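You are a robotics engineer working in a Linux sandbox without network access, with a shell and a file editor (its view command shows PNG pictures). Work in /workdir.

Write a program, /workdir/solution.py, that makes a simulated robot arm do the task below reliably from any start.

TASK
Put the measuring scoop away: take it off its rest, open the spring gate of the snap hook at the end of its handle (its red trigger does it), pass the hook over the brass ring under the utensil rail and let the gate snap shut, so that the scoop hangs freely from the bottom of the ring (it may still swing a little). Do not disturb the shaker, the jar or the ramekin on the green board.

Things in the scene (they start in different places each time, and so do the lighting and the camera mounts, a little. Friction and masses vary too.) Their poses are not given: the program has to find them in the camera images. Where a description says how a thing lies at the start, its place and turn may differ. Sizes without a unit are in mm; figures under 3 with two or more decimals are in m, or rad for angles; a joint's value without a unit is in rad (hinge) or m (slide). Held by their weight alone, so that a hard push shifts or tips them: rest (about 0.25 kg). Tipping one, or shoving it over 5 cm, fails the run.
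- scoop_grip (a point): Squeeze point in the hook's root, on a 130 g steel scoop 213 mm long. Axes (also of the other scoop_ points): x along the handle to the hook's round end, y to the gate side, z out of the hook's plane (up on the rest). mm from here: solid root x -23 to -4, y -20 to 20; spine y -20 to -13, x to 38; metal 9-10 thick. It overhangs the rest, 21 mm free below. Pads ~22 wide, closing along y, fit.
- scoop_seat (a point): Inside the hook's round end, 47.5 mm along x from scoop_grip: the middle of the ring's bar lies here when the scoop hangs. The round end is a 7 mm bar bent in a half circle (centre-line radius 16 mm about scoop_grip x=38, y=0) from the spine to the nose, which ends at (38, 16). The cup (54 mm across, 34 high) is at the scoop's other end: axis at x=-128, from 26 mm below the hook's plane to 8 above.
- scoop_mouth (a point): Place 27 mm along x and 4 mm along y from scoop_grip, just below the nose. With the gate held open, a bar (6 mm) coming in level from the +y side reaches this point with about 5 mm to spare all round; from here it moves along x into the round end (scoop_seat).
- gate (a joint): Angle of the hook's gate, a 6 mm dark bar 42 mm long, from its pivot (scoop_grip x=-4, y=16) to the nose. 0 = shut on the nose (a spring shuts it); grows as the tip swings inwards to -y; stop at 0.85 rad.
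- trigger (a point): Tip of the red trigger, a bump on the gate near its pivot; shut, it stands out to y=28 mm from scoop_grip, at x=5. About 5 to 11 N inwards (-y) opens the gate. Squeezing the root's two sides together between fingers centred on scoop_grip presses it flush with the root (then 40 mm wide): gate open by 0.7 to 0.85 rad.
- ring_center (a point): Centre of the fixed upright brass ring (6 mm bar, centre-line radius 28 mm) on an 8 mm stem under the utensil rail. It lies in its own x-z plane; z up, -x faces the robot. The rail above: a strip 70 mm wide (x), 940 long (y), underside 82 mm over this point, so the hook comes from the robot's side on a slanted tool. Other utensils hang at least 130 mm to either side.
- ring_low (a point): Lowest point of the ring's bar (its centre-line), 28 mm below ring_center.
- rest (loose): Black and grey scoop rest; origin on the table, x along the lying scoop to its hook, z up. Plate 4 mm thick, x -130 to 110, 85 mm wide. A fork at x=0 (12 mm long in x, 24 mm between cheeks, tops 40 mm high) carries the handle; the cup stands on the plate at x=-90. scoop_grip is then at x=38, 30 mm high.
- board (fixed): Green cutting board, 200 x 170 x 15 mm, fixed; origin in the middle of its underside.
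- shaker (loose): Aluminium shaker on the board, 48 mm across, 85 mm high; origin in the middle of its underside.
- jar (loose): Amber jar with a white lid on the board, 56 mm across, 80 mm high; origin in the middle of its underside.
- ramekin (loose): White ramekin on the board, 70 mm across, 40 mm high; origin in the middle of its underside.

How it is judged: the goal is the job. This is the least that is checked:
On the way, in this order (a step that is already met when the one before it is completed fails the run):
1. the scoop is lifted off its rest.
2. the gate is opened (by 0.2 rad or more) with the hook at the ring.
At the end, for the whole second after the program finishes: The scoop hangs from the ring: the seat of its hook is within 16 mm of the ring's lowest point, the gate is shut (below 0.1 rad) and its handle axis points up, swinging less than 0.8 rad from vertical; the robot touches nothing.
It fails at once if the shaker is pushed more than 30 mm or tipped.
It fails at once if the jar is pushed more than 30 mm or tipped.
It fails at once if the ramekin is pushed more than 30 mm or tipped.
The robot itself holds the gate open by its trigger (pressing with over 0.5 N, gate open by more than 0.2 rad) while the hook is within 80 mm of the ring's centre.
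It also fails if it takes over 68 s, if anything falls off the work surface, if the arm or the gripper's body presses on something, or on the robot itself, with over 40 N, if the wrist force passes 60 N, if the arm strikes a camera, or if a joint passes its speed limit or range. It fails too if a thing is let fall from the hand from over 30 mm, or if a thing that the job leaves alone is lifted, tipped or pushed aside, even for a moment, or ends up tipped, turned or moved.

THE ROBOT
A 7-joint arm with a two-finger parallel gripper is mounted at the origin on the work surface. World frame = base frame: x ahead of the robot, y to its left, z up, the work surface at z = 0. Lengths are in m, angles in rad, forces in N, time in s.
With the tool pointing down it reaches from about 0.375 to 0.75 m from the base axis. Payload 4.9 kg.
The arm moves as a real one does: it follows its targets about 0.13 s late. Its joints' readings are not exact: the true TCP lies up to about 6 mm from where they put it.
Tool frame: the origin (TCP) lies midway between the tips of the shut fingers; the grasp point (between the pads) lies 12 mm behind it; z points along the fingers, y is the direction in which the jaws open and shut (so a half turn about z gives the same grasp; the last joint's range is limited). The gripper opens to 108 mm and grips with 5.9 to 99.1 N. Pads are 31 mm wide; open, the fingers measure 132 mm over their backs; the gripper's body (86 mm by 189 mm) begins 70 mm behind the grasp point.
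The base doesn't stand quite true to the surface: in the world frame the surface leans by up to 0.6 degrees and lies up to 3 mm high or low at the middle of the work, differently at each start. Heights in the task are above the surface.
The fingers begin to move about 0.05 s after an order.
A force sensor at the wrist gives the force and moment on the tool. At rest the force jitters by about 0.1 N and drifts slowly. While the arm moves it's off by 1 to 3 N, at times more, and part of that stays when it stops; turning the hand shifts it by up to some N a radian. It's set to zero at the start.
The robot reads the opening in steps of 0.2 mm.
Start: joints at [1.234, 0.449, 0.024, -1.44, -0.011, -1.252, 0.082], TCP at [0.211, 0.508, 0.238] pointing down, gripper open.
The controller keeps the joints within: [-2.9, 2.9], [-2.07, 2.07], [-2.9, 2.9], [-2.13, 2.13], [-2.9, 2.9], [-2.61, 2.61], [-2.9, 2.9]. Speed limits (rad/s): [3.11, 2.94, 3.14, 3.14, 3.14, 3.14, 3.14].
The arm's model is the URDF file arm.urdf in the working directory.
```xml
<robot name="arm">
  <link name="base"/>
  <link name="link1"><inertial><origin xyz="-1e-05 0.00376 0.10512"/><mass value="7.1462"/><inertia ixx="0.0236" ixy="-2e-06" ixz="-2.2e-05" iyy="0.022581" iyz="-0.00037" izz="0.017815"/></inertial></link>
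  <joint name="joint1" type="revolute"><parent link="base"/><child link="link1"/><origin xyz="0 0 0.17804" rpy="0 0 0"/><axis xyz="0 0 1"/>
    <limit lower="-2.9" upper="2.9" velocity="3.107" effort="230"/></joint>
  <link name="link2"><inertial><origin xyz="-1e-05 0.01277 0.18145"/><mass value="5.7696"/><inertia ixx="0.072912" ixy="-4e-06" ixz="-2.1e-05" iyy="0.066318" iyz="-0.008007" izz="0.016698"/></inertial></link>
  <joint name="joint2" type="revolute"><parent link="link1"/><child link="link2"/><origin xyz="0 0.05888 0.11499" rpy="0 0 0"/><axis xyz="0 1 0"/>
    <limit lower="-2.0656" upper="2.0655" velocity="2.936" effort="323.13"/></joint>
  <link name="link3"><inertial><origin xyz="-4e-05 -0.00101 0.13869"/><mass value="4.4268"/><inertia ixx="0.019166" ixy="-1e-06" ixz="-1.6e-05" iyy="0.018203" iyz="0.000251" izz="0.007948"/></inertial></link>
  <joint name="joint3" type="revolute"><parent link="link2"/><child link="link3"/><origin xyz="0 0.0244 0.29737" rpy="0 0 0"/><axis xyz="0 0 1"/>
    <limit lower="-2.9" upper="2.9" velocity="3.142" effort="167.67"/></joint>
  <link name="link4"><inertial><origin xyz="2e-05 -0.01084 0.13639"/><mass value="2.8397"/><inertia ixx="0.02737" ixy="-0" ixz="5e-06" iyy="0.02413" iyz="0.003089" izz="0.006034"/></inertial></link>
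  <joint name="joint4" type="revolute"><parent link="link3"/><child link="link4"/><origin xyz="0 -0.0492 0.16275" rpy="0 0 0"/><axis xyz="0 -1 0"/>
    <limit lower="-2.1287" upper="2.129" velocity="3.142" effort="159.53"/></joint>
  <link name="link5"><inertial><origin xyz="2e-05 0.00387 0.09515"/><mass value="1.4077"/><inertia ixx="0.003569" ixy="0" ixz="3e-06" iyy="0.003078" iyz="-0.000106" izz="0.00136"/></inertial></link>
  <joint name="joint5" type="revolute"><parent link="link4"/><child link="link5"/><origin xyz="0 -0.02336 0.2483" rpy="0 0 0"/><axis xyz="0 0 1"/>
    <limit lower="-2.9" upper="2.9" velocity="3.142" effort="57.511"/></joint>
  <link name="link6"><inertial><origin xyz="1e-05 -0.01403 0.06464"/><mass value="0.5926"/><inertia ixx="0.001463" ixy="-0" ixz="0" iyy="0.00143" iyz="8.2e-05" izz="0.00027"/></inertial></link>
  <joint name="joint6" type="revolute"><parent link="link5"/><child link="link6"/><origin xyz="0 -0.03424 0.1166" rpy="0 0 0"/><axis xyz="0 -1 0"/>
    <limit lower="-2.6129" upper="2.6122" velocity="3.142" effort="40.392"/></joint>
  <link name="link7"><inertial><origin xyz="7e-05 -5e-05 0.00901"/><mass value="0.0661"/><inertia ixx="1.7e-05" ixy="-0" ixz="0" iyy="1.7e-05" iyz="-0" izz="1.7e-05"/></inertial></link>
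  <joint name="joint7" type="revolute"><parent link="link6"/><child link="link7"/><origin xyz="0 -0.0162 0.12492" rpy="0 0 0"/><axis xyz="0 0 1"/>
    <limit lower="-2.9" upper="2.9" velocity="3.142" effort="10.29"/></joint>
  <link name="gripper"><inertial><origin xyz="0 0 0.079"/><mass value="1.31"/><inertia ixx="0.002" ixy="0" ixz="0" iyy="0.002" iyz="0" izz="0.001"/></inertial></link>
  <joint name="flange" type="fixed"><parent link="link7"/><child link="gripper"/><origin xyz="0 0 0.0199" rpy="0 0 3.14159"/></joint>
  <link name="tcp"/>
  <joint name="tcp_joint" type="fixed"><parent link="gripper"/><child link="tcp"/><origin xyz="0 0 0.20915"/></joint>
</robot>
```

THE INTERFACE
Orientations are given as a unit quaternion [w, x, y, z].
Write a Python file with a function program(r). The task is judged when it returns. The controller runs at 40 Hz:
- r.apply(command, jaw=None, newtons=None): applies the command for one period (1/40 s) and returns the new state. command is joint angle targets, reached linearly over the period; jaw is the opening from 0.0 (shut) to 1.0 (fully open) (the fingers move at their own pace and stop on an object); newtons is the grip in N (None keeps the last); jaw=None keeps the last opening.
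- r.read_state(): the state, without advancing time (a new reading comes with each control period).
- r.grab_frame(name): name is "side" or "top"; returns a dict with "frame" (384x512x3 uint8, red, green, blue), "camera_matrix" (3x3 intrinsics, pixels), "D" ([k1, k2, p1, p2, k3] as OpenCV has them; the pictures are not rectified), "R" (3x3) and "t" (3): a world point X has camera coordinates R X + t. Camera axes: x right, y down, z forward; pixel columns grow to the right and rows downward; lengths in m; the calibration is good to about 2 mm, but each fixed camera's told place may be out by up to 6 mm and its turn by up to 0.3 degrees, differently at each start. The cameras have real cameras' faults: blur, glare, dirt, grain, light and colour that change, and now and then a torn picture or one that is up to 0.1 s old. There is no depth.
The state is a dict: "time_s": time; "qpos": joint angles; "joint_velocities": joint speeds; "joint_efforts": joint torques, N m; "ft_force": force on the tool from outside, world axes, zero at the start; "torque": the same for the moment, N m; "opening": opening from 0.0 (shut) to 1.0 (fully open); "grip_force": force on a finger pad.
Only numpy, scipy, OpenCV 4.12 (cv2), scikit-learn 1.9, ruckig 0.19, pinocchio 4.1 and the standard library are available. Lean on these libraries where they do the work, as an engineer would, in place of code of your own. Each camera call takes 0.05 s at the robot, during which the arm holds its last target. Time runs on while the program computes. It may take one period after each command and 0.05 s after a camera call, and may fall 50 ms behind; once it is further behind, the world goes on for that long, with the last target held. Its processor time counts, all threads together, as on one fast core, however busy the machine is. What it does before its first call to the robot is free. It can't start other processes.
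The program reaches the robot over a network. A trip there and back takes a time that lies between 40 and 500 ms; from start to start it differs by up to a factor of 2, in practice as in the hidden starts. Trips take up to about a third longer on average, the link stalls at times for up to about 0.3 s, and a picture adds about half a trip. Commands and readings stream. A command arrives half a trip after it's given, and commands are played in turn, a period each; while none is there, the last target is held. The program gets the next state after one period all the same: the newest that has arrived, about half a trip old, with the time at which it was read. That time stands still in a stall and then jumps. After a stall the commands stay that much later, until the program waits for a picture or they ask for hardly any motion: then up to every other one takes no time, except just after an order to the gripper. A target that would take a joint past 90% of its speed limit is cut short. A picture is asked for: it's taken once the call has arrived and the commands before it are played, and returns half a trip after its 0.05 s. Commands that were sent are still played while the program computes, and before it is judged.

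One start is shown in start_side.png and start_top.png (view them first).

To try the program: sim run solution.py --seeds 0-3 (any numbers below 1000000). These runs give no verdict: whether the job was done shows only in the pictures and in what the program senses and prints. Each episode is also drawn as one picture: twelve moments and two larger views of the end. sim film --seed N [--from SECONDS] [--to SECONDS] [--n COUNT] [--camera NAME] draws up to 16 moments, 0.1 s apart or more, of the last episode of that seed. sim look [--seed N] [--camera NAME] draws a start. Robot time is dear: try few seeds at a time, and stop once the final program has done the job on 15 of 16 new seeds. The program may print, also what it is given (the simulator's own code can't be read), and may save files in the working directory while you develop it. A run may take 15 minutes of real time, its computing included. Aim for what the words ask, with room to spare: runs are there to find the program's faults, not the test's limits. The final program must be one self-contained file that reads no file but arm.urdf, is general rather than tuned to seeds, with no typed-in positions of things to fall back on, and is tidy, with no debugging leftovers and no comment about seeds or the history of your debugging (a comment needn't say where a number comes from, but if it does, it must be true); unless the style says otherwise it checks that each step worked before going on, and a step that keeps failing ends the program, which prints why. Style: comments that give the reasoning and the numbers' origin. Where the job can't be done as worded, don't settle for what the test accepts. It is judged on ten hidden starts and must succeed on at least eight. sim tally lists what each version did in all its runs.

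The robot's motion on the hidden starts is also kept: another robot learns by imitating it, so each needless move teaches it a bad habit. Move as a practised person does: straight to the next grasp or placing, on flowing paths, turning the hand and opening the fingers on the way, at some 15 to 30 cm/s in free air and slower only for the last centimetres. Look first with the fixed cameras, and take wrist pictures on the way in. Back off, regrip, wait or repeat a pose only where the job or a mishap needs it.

View /workdir/start_side.png

View /workdir/start_top.png

```bash
cd /workdir; ls -la; sim --help; sim run --help; sim look --help; sim film --help; nproc; python -c "import matplotlib; print(1)"; which python python3
```

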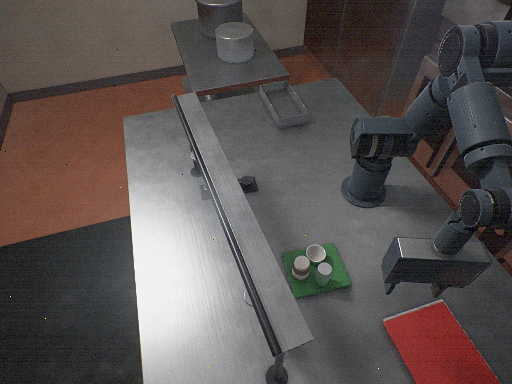

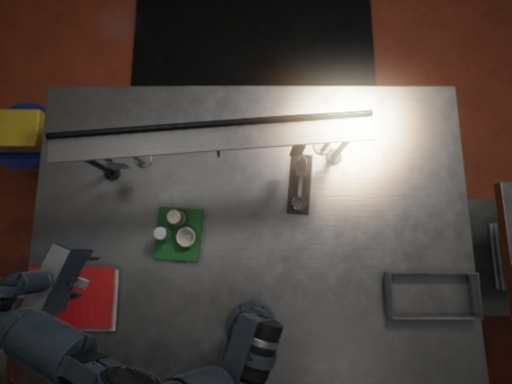

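```text
total 552
drwxr-xr-x  3 agent agent   4096 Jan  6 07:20 .
drwxr-xr-x 23 root  root    4096 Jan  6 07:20 ..
-rw-r--r--  1 agent agent   3480 Jan  1  1970 arm.urdf
drwxr-xr-x  2 agent agent   4096 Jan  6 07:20 pics
-rw-r--r--  1 agent agent 360579 Jan  1  1970 start_side.png
-rw-r--r--  1 agent agent 182288 Jan  1  1970 start_top.png
usage: sim [-h] {run,look,film,tally} ...

positional arguments:
  {run,look,film,tally}

options:
  -h, --help            show this help message and exit
usage: sim run [-h] [--seeds SEEDS] [--film] program

positional arguments:
  program

options:
  -h, --help     show this help message and exit
  --seeds SEEDS
  --film
usage: sim look [-h] [--seed SEED] [--camera CAMERA]

options:
  -h, --help       show this help message and exit
  --seed SEED
  --camera CAMERA
usage: sim film [-h] [--seed SEED] [--from START] [--to STOP] [--n N]
                [--camera CAMERA]

options:
  -h, --help       show this help message and exit
  --seed SEED
  --from START
  --to STOP
  --n N
  --camera CAMERA
4
/bin/python
/bin/python3
Traceback (most recent call last):
  File "<string>", line 1, in <module>
    import matplotlib; print(1)
    ^^^^^^^^^^^^^^^^^
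ModuleNotFoundError: No module named 'matplotlib'
```

```bash
cd /workdir; for s in 0 1 2 3; do sim look --seed $s; done; ls -la pics; sim tally; cat arm.urdf | head -5
```

```text
picture: /workdir/pics/look_1.png
picture: /workdir/pics/look_2.png
picture: /workdir/pics/look_3.png
picture: /workdir/pics/look_4.png
total 1048
drwxr-xr-x 2 agent agent   4096 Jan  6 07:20 .
drwxr-xr-x 3 agent agent   4096 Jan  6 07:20 ..
-rw-r--r-- 1 agent agent 252425 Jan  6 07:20 look_1.png
-rw-r--r-- 1 agent agent 268092 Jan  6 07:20 look_2.png
-rw-r--r-- 1 agent agent 243814 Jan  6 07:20 look_3.png
-rw-r--r-- 1 agent agent 293402 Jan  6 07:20 look_4.png
no runs yet
<robot name="arm">
  <link name="base"/>
  <link name="link1"><inertial><origin xyz="-1e-05 0.00376 0.10512"/><mass value="7.1462"/><inertia ixx="0.0236" ixy="-2e-06" ixz="-2.2e-05" iyy="0.022581" iyz="-0.00037" izz="0.017815"/></inertial></link>
  <joint name="joint1" type="revolute"><parent link="base"/><child link="link1"/><origin xyz="0 0 0.17804" rpy="0 0 0"/><axis xyz="0 0 1"/>
    <limit lower="-2.9" upper="2.9" velocity="3.107" effort="230"/></joint>
```

View /workdir/pics/look_1.png

View /workdir/pics/look_2.png

View /workdir/pics/look_3.png

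View /workdir/pics/look_4.png

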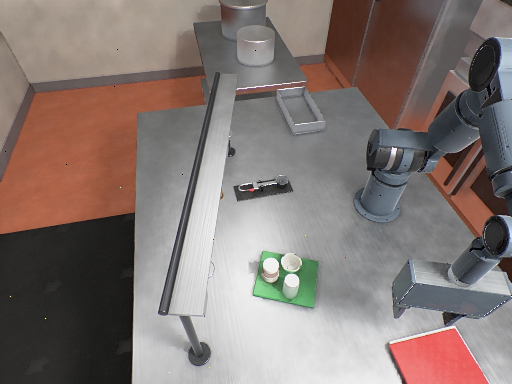

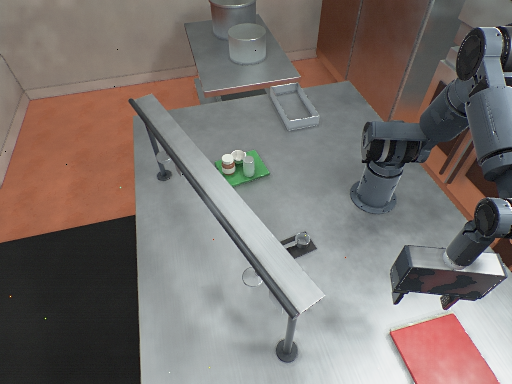

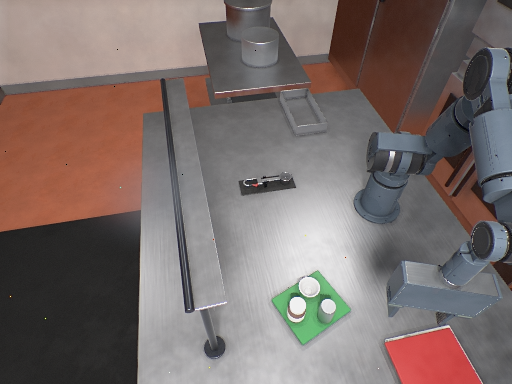

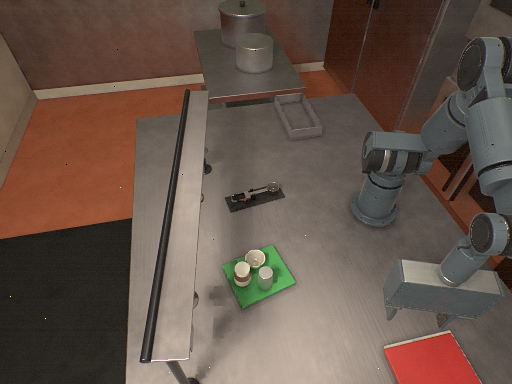

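```bash
cd /workdir; mkdir -p data dev; cat > dev/cap.py <<'E'
import pickle, time, numpy as np, os
def program(r):
    out={'top':[], 'side':[]}
    s=r.read_state(); print(s)
    for i in range(3):
        for n in out:
            out[n].append(r.grab_frame(n))
            print(n, round(r.read_state()['time_s'],3), end='; ')
    for n in out:
        f=out[n][0]; print(n, {k:np.round(v,4).tolist() for k,v in f.items() if k!='frame'}, -np.array(f['R']).T@f['t'])
    k=0
    while os.path.exists(f'/workdir/data/cap{k}.pkl'): k+=1
    pickle.dump(out,open(f'/workdir/data/cap{k}.pkl','wb')); print('saved',k)
E
time sim run dev/cap.py --seeds 0-1; ls data pics
```

```text
seed 0: ran (2.58 s)
  peaks (forces smoothed over 0.04 s; joint_speed as a share of its limit): {'wrist_N': 0.02, 'joint_speed': 0.0}
  printed:
    {'time_s': 0.0, 'qpos': array([ 1.23419726,  0.44993373,  0.0243555 , -1.44056663, -0.01105322,
           -1.25233471,  0.08160689]), 'joint_velocities': array([-3.83962700e-03, -1.34023700e-03, -2.79947227e-03, -7.73088485e-05,
            1.53561035e-03,  6.12991945e-03,  6.50146899e-04]), 'joint_efforts': array([-5.18545031e-02, -4.03000098e+01, -2.09316205e+00,  1.47284602e+01,
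           -8.32953186e-01, -3.11091024e-02,  4.40985408e-03]), 'ft_force': array([0., 0., 0.]), 'torque': array([-0.00361739, -0.00233986, -0.00544113]), 'grip_force': 0.0, 'opening': 0.9989397321428571}
    top 0.158; side 0.383; top 0.608; side 0.808; top 1.033; side 1.225; top {'camera_matrix': [[338.336, 0.0, 255.5], [0.0, 338.336, 191.5], [0.0, 0.0, 1.0]], 'D': [-0.05, 0.06, 0.0, 0.0, 0.0], 'R': [[-0.0073, -1.0, -0.0039], [-0.9804, 0.0079, -0.1969], [0.1969, 0.0023, -0.9804]], 't': [-0.0107, 0.5249, 1.2237]} [ 0.27360649 -0.01770251  1.30307393]
    side {'camera_matrix': [[330.88, 0.0, 255.5], [0.0, 330.88, 191.5], [0.0, 0.0, 1.0]], 'D': [-0.0, 0.0, 0.0, 0.0, 0.0], 'R': [[-0.9753, 0.2203, 0.0167], [0.1553, 0.7373, -0.6574], [-0.1571, -0.6386, -0.7533]], 't': [0.4869, 0.052, 1.3465]} [0.67829139 0.71432306 1.04042469]
    saved 1
seed 1: ran (2.59 s)
  peaks (forces smoothed over 0.04 s; joint_speed as a share of its limit): {'wrist_N': 0.02, 'joint_speed': 0.0}
  printed:
    {'time_s': 0.0, 'qpos': array([ 1.23420714,  0.44993231,  0.02435091, -1.44024639, -0.01105068,
           -1.25232729,  0.08159825]), 'joint_velocities': array([-0.00333853, -0.00010877,  0.0040968 ,  0.00351755,  0.00213543,
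            0.00248088,  0.00168797]), 'joint_efforts': array([-3.43802874e-01, -3.99333539e+01, -2.15357142e+00,  1.64859048e+01,
           -8.50043417e-01,  1.02004400e-03,  4.23644798e-03]), 'ft_force': array([0., 0., 0.]), 'torque': array([ 0.00536936, -0.01228484,  0.0036346 ]), 'grip_force': 0.0, 'opening': 0.9989397321428571}
    top 0.158; side 0.383; top 0.608; side 0.825; top 1.008; side 1.242; top {'camera_matrix': [[338.336, 0.0, 255.5], [0.0, 338.336, 191.5], [0.0, 0.0, 1.0]], 'D': [-0.05, 0.06, 0.0, 0.0, 0.0], 'R': [[-0.0413, -0.9991, -0.0085], [-0.9796, 0.0421, -0.1967], [0.1969, 0.0002, -0.9804]], 't': [0.023, 0.5217, 1.2448]} [2.66829403e-01 8.47941063e-04 1.32325803e+00]
    side {'camera_matrix': [[330.88, 0.0, 255.5], [0.0, 330.88, 191.5], [0.0, 0.0, 1.0]], 'D': [-0.0, 0.0, 0.0, 0.0, 0.0], 'R': [[-0.9665, 0.2564, -0.0063], [0.1969, 0.7259, -0.659], [-0.1644, -0.6382, -0.7521]], 't': [0.4815, 0.0206, 1.3687]} [0.68635171 0.73500603 1.0460778 ]
    saved 0
2 run
data:
cap0.pkl
cap1.pkl

pics:
look_1.png
look_2.png
look_3.png
look_4.png

real	0m2.493s
user	0m0.025s
sys	0m0.004s
```

```bash
cd /workdir; mv data/cap1.pkl data/s0.pkl; mv data/cap0.pkl data/s1.pkl; cat > dev/cap.py <<'E'
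import pickle, numpy as np
def program(r):
    out={'top':[], 'side':[]}
    for i in range(3):
        for n in out:
            out[n].append(r.grab_frame(n))
    k='%06d'%(abs(out['top'][0]['t'][0])*1e9%1e6)
    pickle.dump(out,open(f'/workdir/data/c{k}.pkl','wb')); print('saved',k, r.read_state()['time_s'])
E
sim run dev/cap.py --seeds 2-11 > log.txt; python - <<'E'
import re,os
t=open('log.txt').read()
for s,k,tt in re.findall(r'seed (\d+):.*?saved (\d+) (\S+)',t,re.S):
    os.rename(f'data/c{k}.pkl',f'data/s{s}.pkl'); print(s,tt)
import pickle,cv2,numpy as np
for cam in ['top','side']:
  for g in range(2):
    ims=[np.median([f['frame'] for f in pickle.load(open(f'data/s{s}.pkl','rb'))[cam]],0).astype('uint8') for s in range(g*6,g*6+6)]
    cv2.imwrite(f'pics/m_{cam}{g}.png',np.vstack([np.hstack(ims[:3]),np.hstack(ims[3:])])[...,::-1])
E
```

View /workdir/pics/m_top0.png

View /workdir/pics/m_top1.png

View /workdir/pics/m_side1.png

```text
2 1.275
3 1.2083
4 1.7333
5 1.85
6 1.3333
7 1.1
8 1.675
9 1.5917
10 1.4083
11 1.325
```

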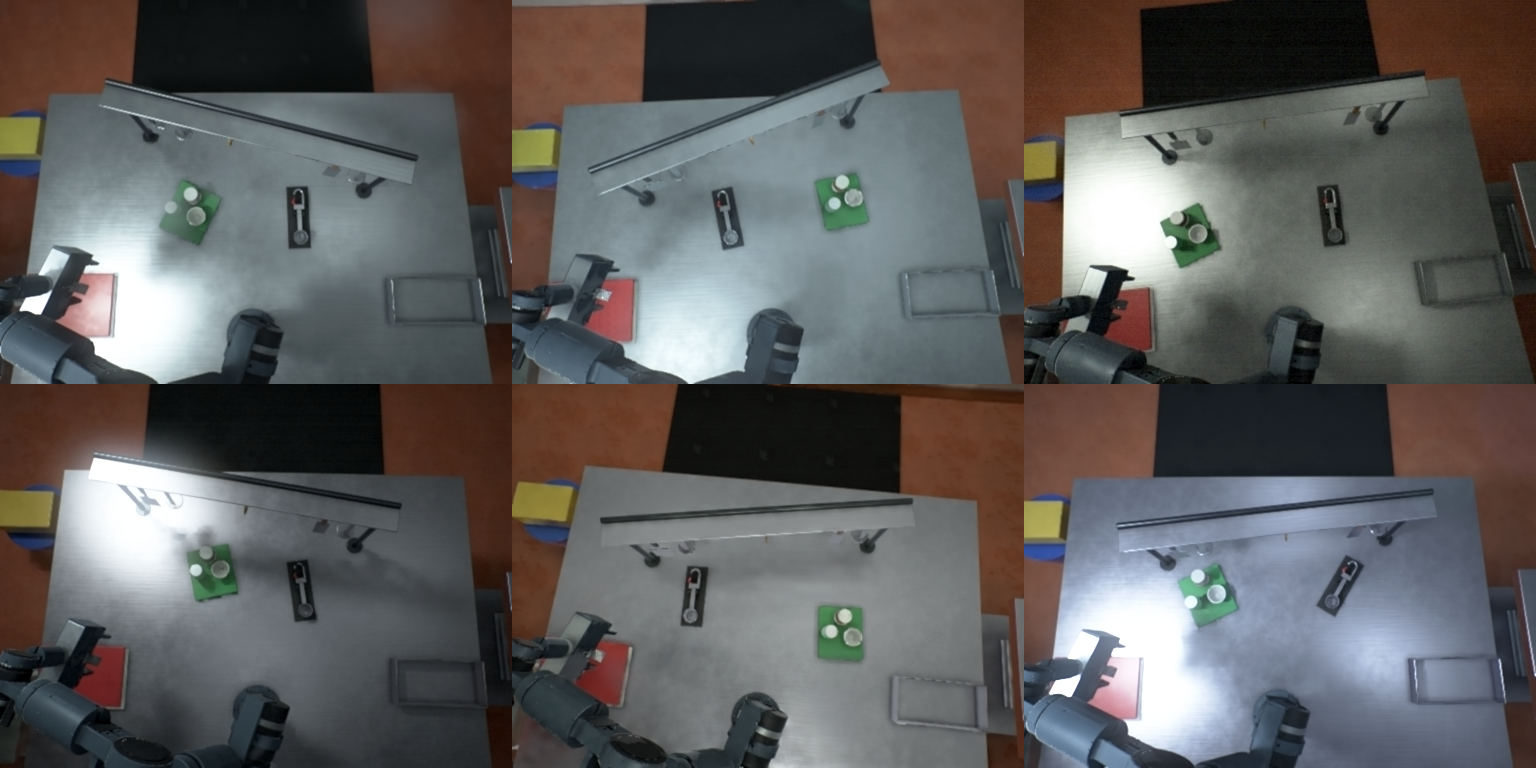

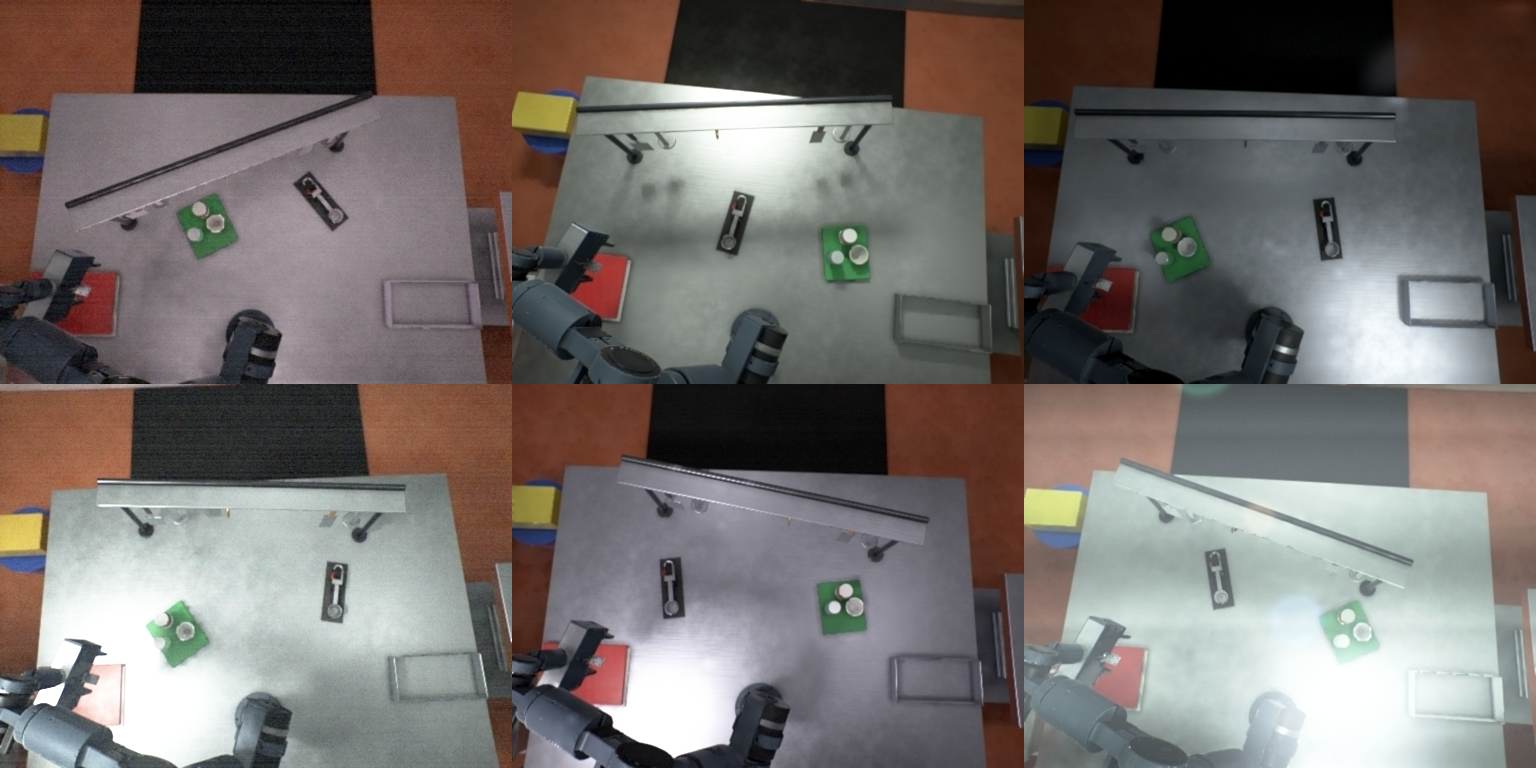

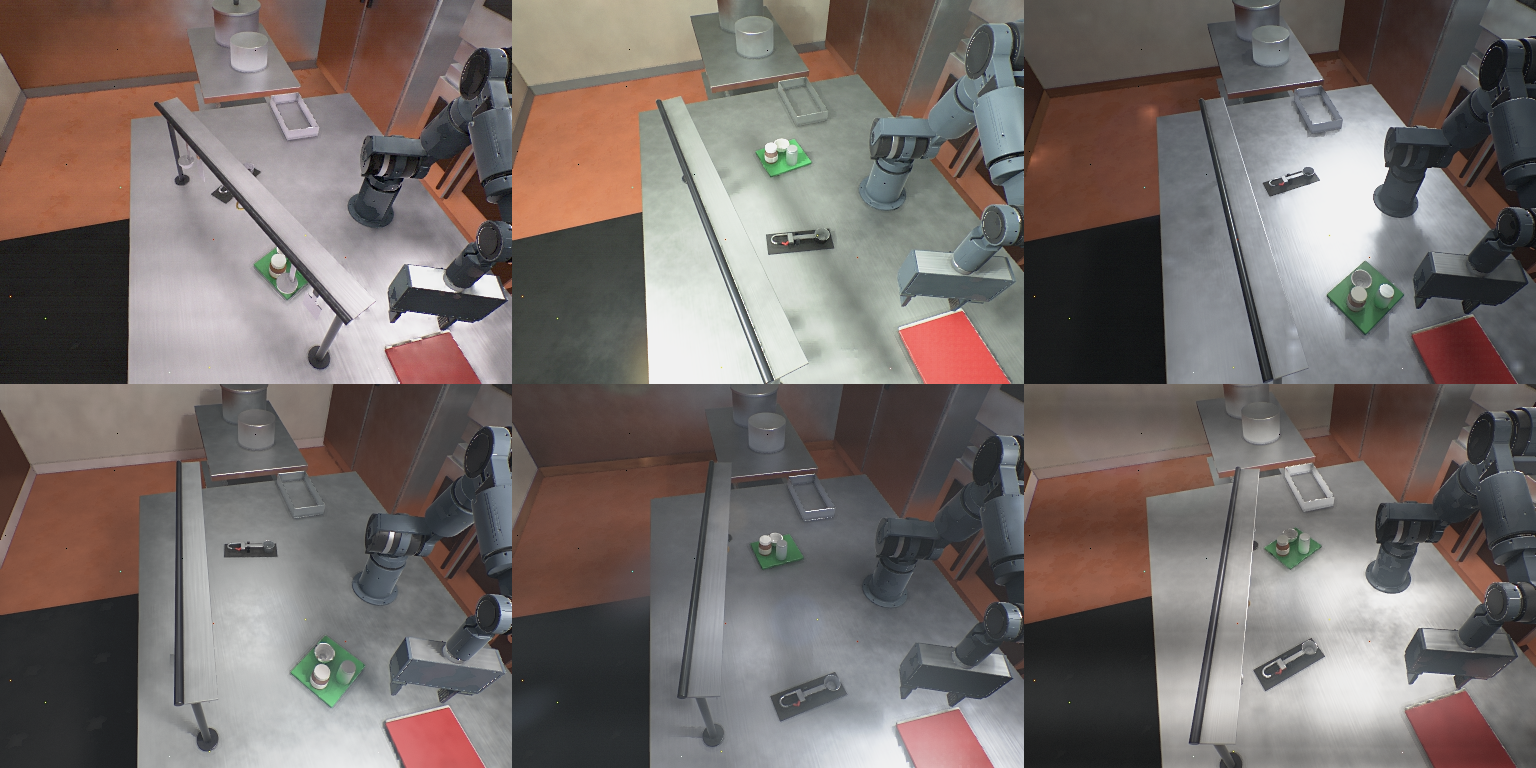

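```bash
cd /workdir; cat > dev/u.py <<'E'
import pickle,cv2,numpy as np
def load(s,cam):
    fs=pickle.load(open(f'/workdir/data/s{s}.pkl','rb'))[cam]
    f=dict(fs[0]); f['frame']=np.median([g['frame'] for g in fs],0).astype('uint8'); return f
def crop(im,c,w,h,k):
    x,y=c; return cv2.resize(im[max(0,y-h//2):y+h//2,max(0,x-w//2):x+w//2],None,fx=k,fy=k,interpolation=cv2.INTER_CUBIC)
def save(n,im): cv2.imwrite('/workdir/pics/'+n+'.png',np.ascontiguousarray(im[...,::-1]))
E
cd dev; python - <<'E'
from u import *
save('a',np.vstack([crop(load(7,'top')['frame'],(225,170),360,180,4),crop(load(10,'top')['frame'],(265,160),360,180,4)]))
save('b',np.hstack([crop(load(6,'side')['frame'],(265,230),256,300,3),crop(load(0,'side')['frame'],(230,230),256,300,3)]))
E
```

View /workdir/pics/a.png

View /workdir/pics/b.png

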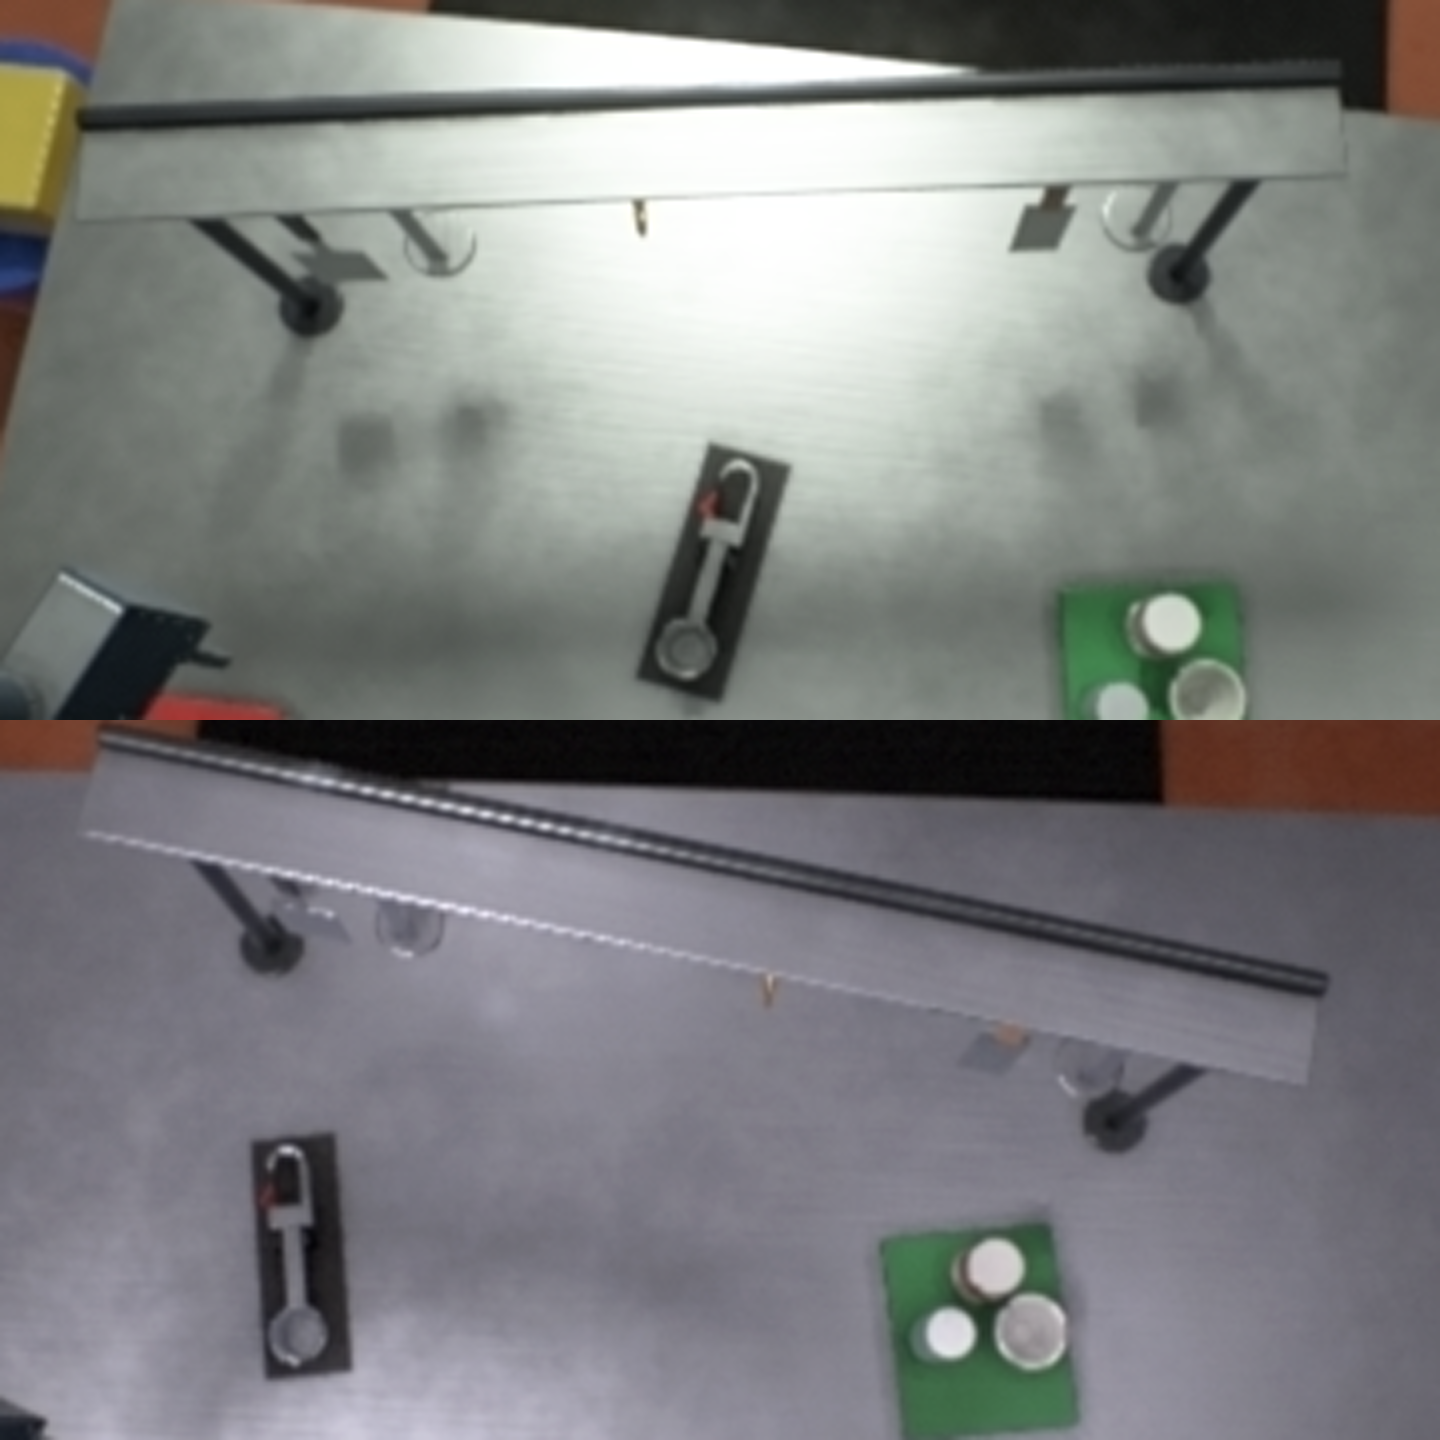

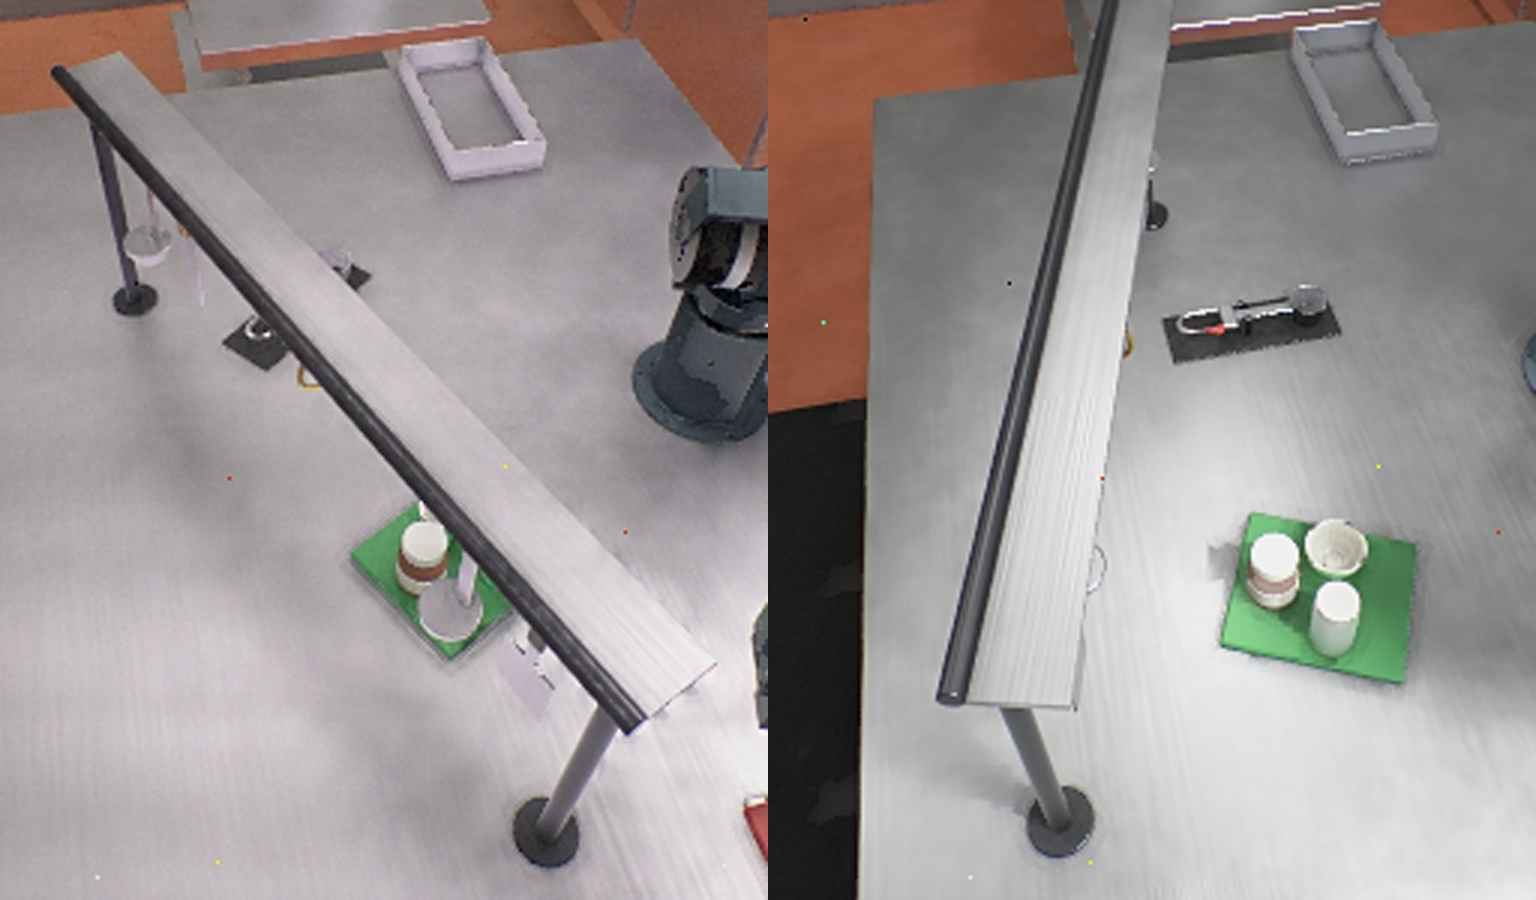

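```bash
cd /workdir/dev; cat >> u.py <<'E'
def ray(f,p):
    n=cv2.undistortPoints(np.array([[p]],float),np.array(f['camera_matrix']),np.array(f['D']))[0,0]
    R=np.array(f['R']); d=R.T@np.r_[n,1]; return -R.T@f['t'], d/np.linalg.norm(d)
def tri(*rs):
    A=sum(np.eye(3)-np.outer(d,d) for o,d in rs); b=sum((np.eye(3)-np.outer(d,d))@o for o,d in rs); return np.linalg.solve(A,b)
def onz(f,p,z):
    o,d=ray(f,p); return o+d*(z-o[2])/d[2]
def proj(f,X):
    return cv2.projectPoints(np.array(X,float).reshape(-1,3),cv2.Rodrigues(np.array(f['R']))[0],np.array(f['t']),np.array(f['camera_matrix']),np.array(f['D']))[0][:,0]
E
python - <<'E'
from u import *
np.set_printoptions(precision=3,suppress=True)
D={6:[((372,94),(155.7,103)),((66,207),(347.3,322)),((337,145),(181.7,179.3)),((128,223),(318.7,357))],
9:[((405,103),(180,78)),((98,98),(179,320)),((146,146),(207,356))],
10:[((416,136),(202,78)),((110,74),(171,312)),((153,126),(201,352))],
7:[((380,98),(147,101))],8:[((371,117),(180,100))],11:[((389,179),(216,83)),((97,77),(172,358))],
2:[((401,73),(165,80)),((95,113),(188,311)),((146,157),(215,348))],1:[((366,63),(131,101)),((77,171),(293,316)),((134,198),(287,351))]}
for s,l in D.items():
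    t,sd=load(s,'top'),load(s,'side')
    print(s,[tri(ray(t,a),ray(sd,b)) for a,b in l])
t=load(7,'top'); print(onz(t,(205,138),.3))
E
```

```text
6 [array([ 0.771, -0.362,  0.376]), array([0.422, 0.52 , 0.371]), array([ 0.735, -0.347, -0.008]), array([ 0.407,  0.484, -0.008])]
9 [array([ 0.719, -0.474,  0.369]), array([0.783, 0.469, 0.37 ]), array([ 0.756,  0.441, -0.009])]
10 [array([ 0.623, -0.49 ,  0.372]), array([0.798, 0.437, 0.373]), array([ 0.77 ,  0.417, -0.014])]
7 [array([ 0.78 , -0.337,  0.375])]
8 [array([ 0.692, -0.351,  0.385])]
11 [array([ 0.515, -0.38 ,  0.379]), array([0.79 , 0.523, 0.374])]
2 [array([ 0.785, -0.505,  0.365]), array([0.757, 0.448, 0.381]), array([ 0.734,  0.419, -0.008])]
1 [array([ 0.855, -0.361,  0.374]), array([0.546, 0.515, 0.38 ]), array([0.527, 0.482, 0.013])]
[0.621 0.184 0.3  ]
```

```bash
cd /workdir/dev; sim look --camera foo; python - <<'E'
from u import *
import pinocchio as pin
m=pin.buildModelFromUrdf('../arm.urdf'); d=m.createData()
q=np.array([1.2342,0.44993,0.02435,-1.4405,-0.01105,-1.25233,0.0816]); pin.framesForwardKinematics(m,d,q); T=d.oMf[m.getFrameId('tcp')]; print(T)
rows=[]
for s in [0,7,10]:
  row=[]
  for cam,c in [('side',(440,275)),('top',(72,280))]:
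    f=load(s,cam); k=5
    im=crop(f['frame'],c,144,100,k); o=np.array(c)-[72,50]
    P=np.array([[x,y,z] for x in(-.043,.043) for y in (-.0945,.0945) for z in (-.082,-.16)]+[[0,0,0],[0,.054,0],[0,-.054,0]])
    for p in proj(f,P@T.rotation.T+T.translation): cv2.circle(im,tuple(((p-o+.5)*k).astype(int)),3,(255,255,0),-1)
    row.append(im)
  rows.append(np.hstack(row))
save('a',np.vstack(rows))
E
```

View /workdir/pics/a.png

```text
  R =
    0.382772     0.923843 -0.000409749
    0.923842    -0.382772 -0.000953009
 -0.00103727 -1.37587e-05    -0.999999
  p = 0.210417 0.507942 0.238003

refused: cameras: side, top
```

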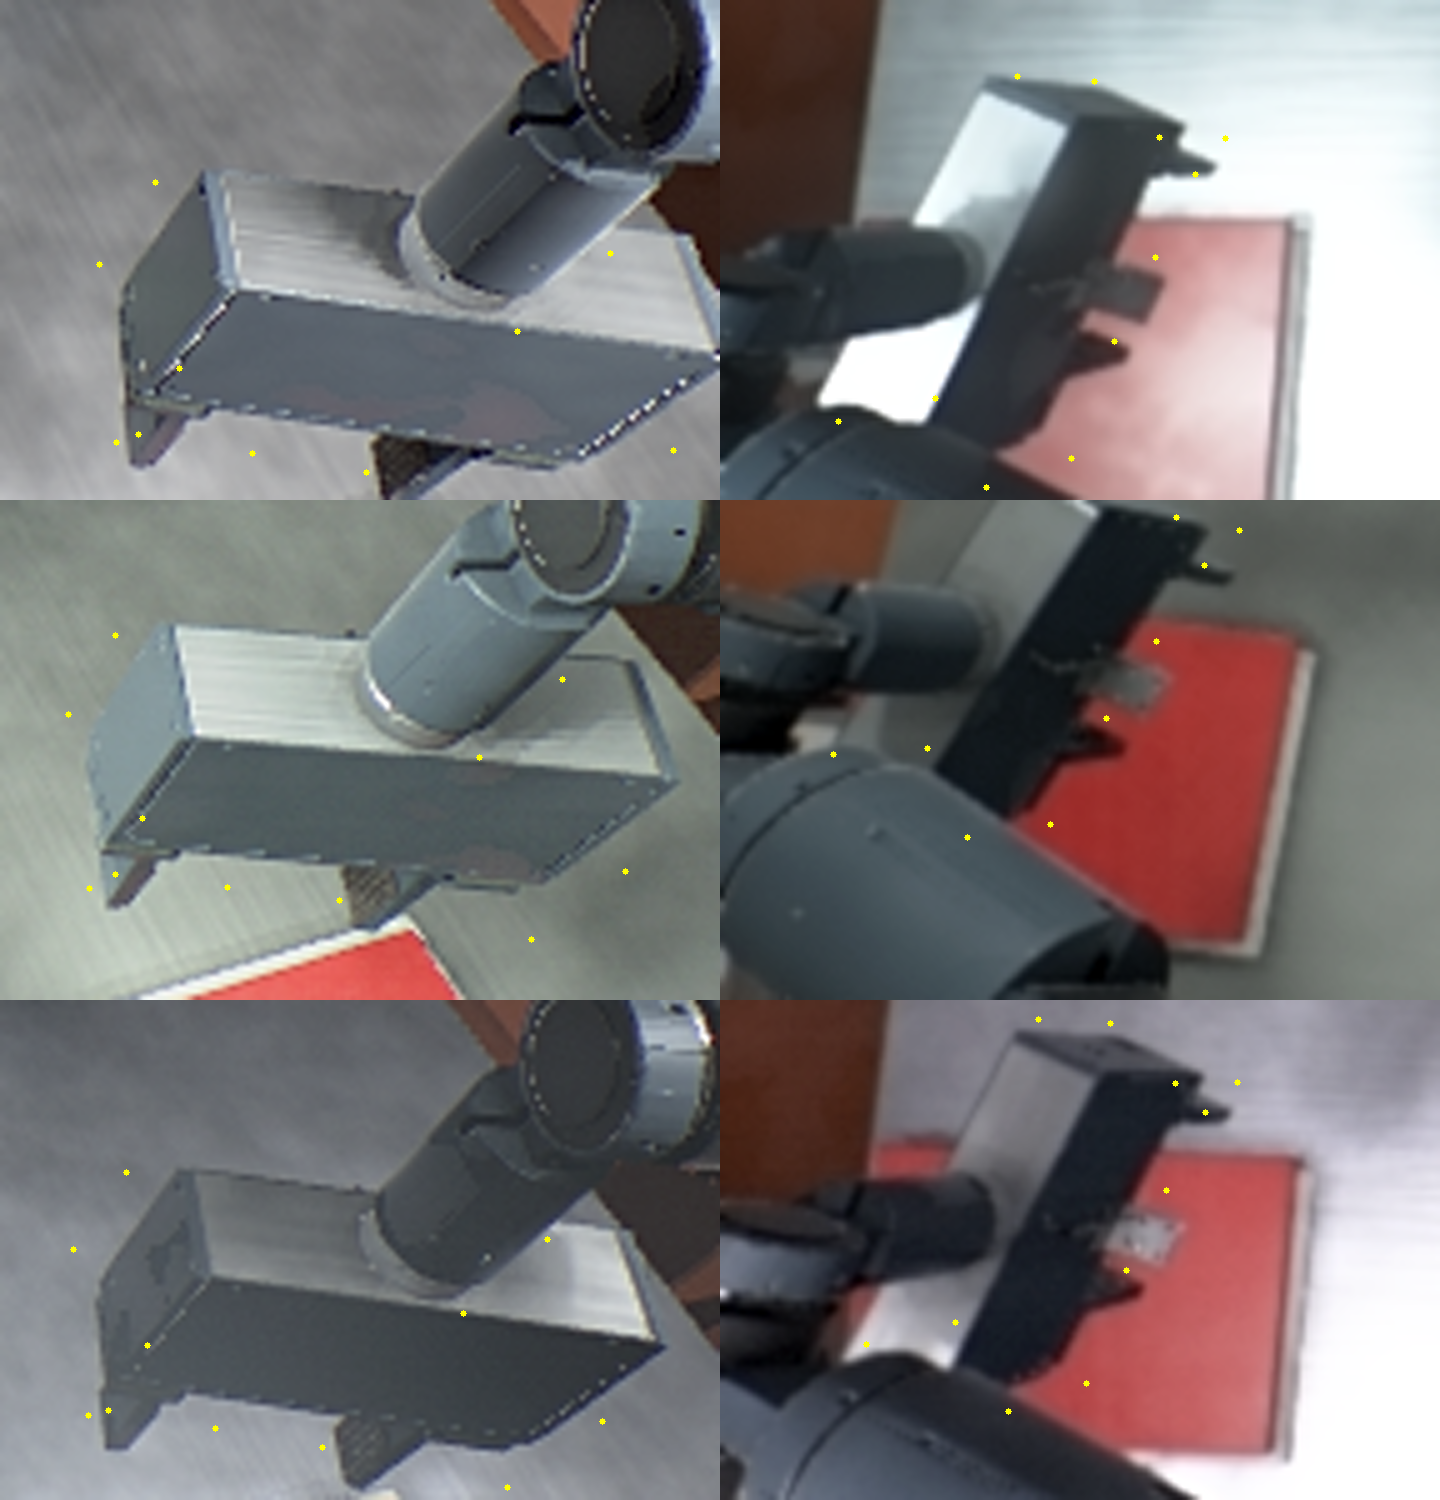

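```bash
cd /workdir/dev; cat > c1.py <<'E'
from u import *
def rect(f,img,O,ex,ey,nx,ny):
    i,j=np.mgrid[:nx,:ny]
    P=O+i[...,None]*ex+j[...,None]*ey
    p=proj(f,P).reshape(nx,ny,2).astype('float32')
    return cv2.remap(img,p[...,0],p[...,1],cv2.INTER_LINEAR,borderMode=cv2.BORDER_REPLICATE)
def lg(f): return np.log(f['frame'].astype('float32').mean(2)+10)
def rail(t,s):
    c=.004; O=np.array([.25,-.8,.375]); nx,ny=200,400
    S=0
    for f in (t,s):
        G=rect(f,lg(f),O,np.array([c,0,0]),np.array([0,c,0]),nx,ny)
        S=S+np.minimum(cv2.morphologyEx(G,cv2.MORPH_BLACKHAT,np.ones((11,1))),.5)
    best=(0,)
    for yaw in np.arange(-.7,.7,.008):
        M=cv2.getRotationMatrix2D((ny/2,nx/2),-np.degrees(yaw),1)
        B=cv2.blur(cv2.warpAffine(S,M,(ny,nx)),(238,3),borderType=cv2.BORDER_CONSTANT)
        _,v,_,p=cv2.minMaxLoc(B)
        if v>best[0]:
            j,i=cv2.invertAffineTransform(M)@np.r_[p,1]; best=(v,O[0]+i*c,O[1]+j*c,yaw)
    return best
if __name__=='__main__':
    rows=[]
    for s in range(12):
        t,sd=load(s,'top'),load(s,'side'); v,x,y,a=rail(t,sd); print(s,np.round([v,x,y,a,np.hypot(x,y),np.arctan2(y,x)],3))
        ex=np.array([np.cos(a),np.sin(a),0]);ey=np.array([-np.sin(a),np.cos(a),0])
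        rows.append(np.hstack([rect(f,f['frame'],np.array([x,y,.37])+.04*ex+.55*ey,-ex*.0015,-ey*.0015,125,733) for f in (t,sd)]))
    save('a',np.vstack(rows))
E
python c1.py
```

View /workdir/pics/a.png

```text
0 [ 0.861  0.673 -0.023 -0.26   0.673 -0.034]
1 [0.71  0.705 0.074 0.332 0.709 0.104]
2 [ 0.682  0.771 -0.024  0.036  0.771 -0.031]
3 [ 0.828  0.735  0.051 -0.156  0.737  0.07 ]
4 [0.955 0.661 0.055 0.164 0.663 0.082]
5 [ 0.897  0.655 -0.007  0.116  0.655 -0.011]
6 [0.945 0.596 0.082 0.372 0.602 0.137]
7 [0.911 0.705 0.138 0.156 0.719 0.194]
8 [0.912 0.692 0.121 0.02  0.702 0.173]
9 [ 0.783  0.75   0.002 -0.06   0.75   0.003]
10 [ 0.682  0.711 -0.023 -0.172  0.711 -0.032]
11 [ 0.656  0.655  0.074 -0.292  0.66   0.112]
```

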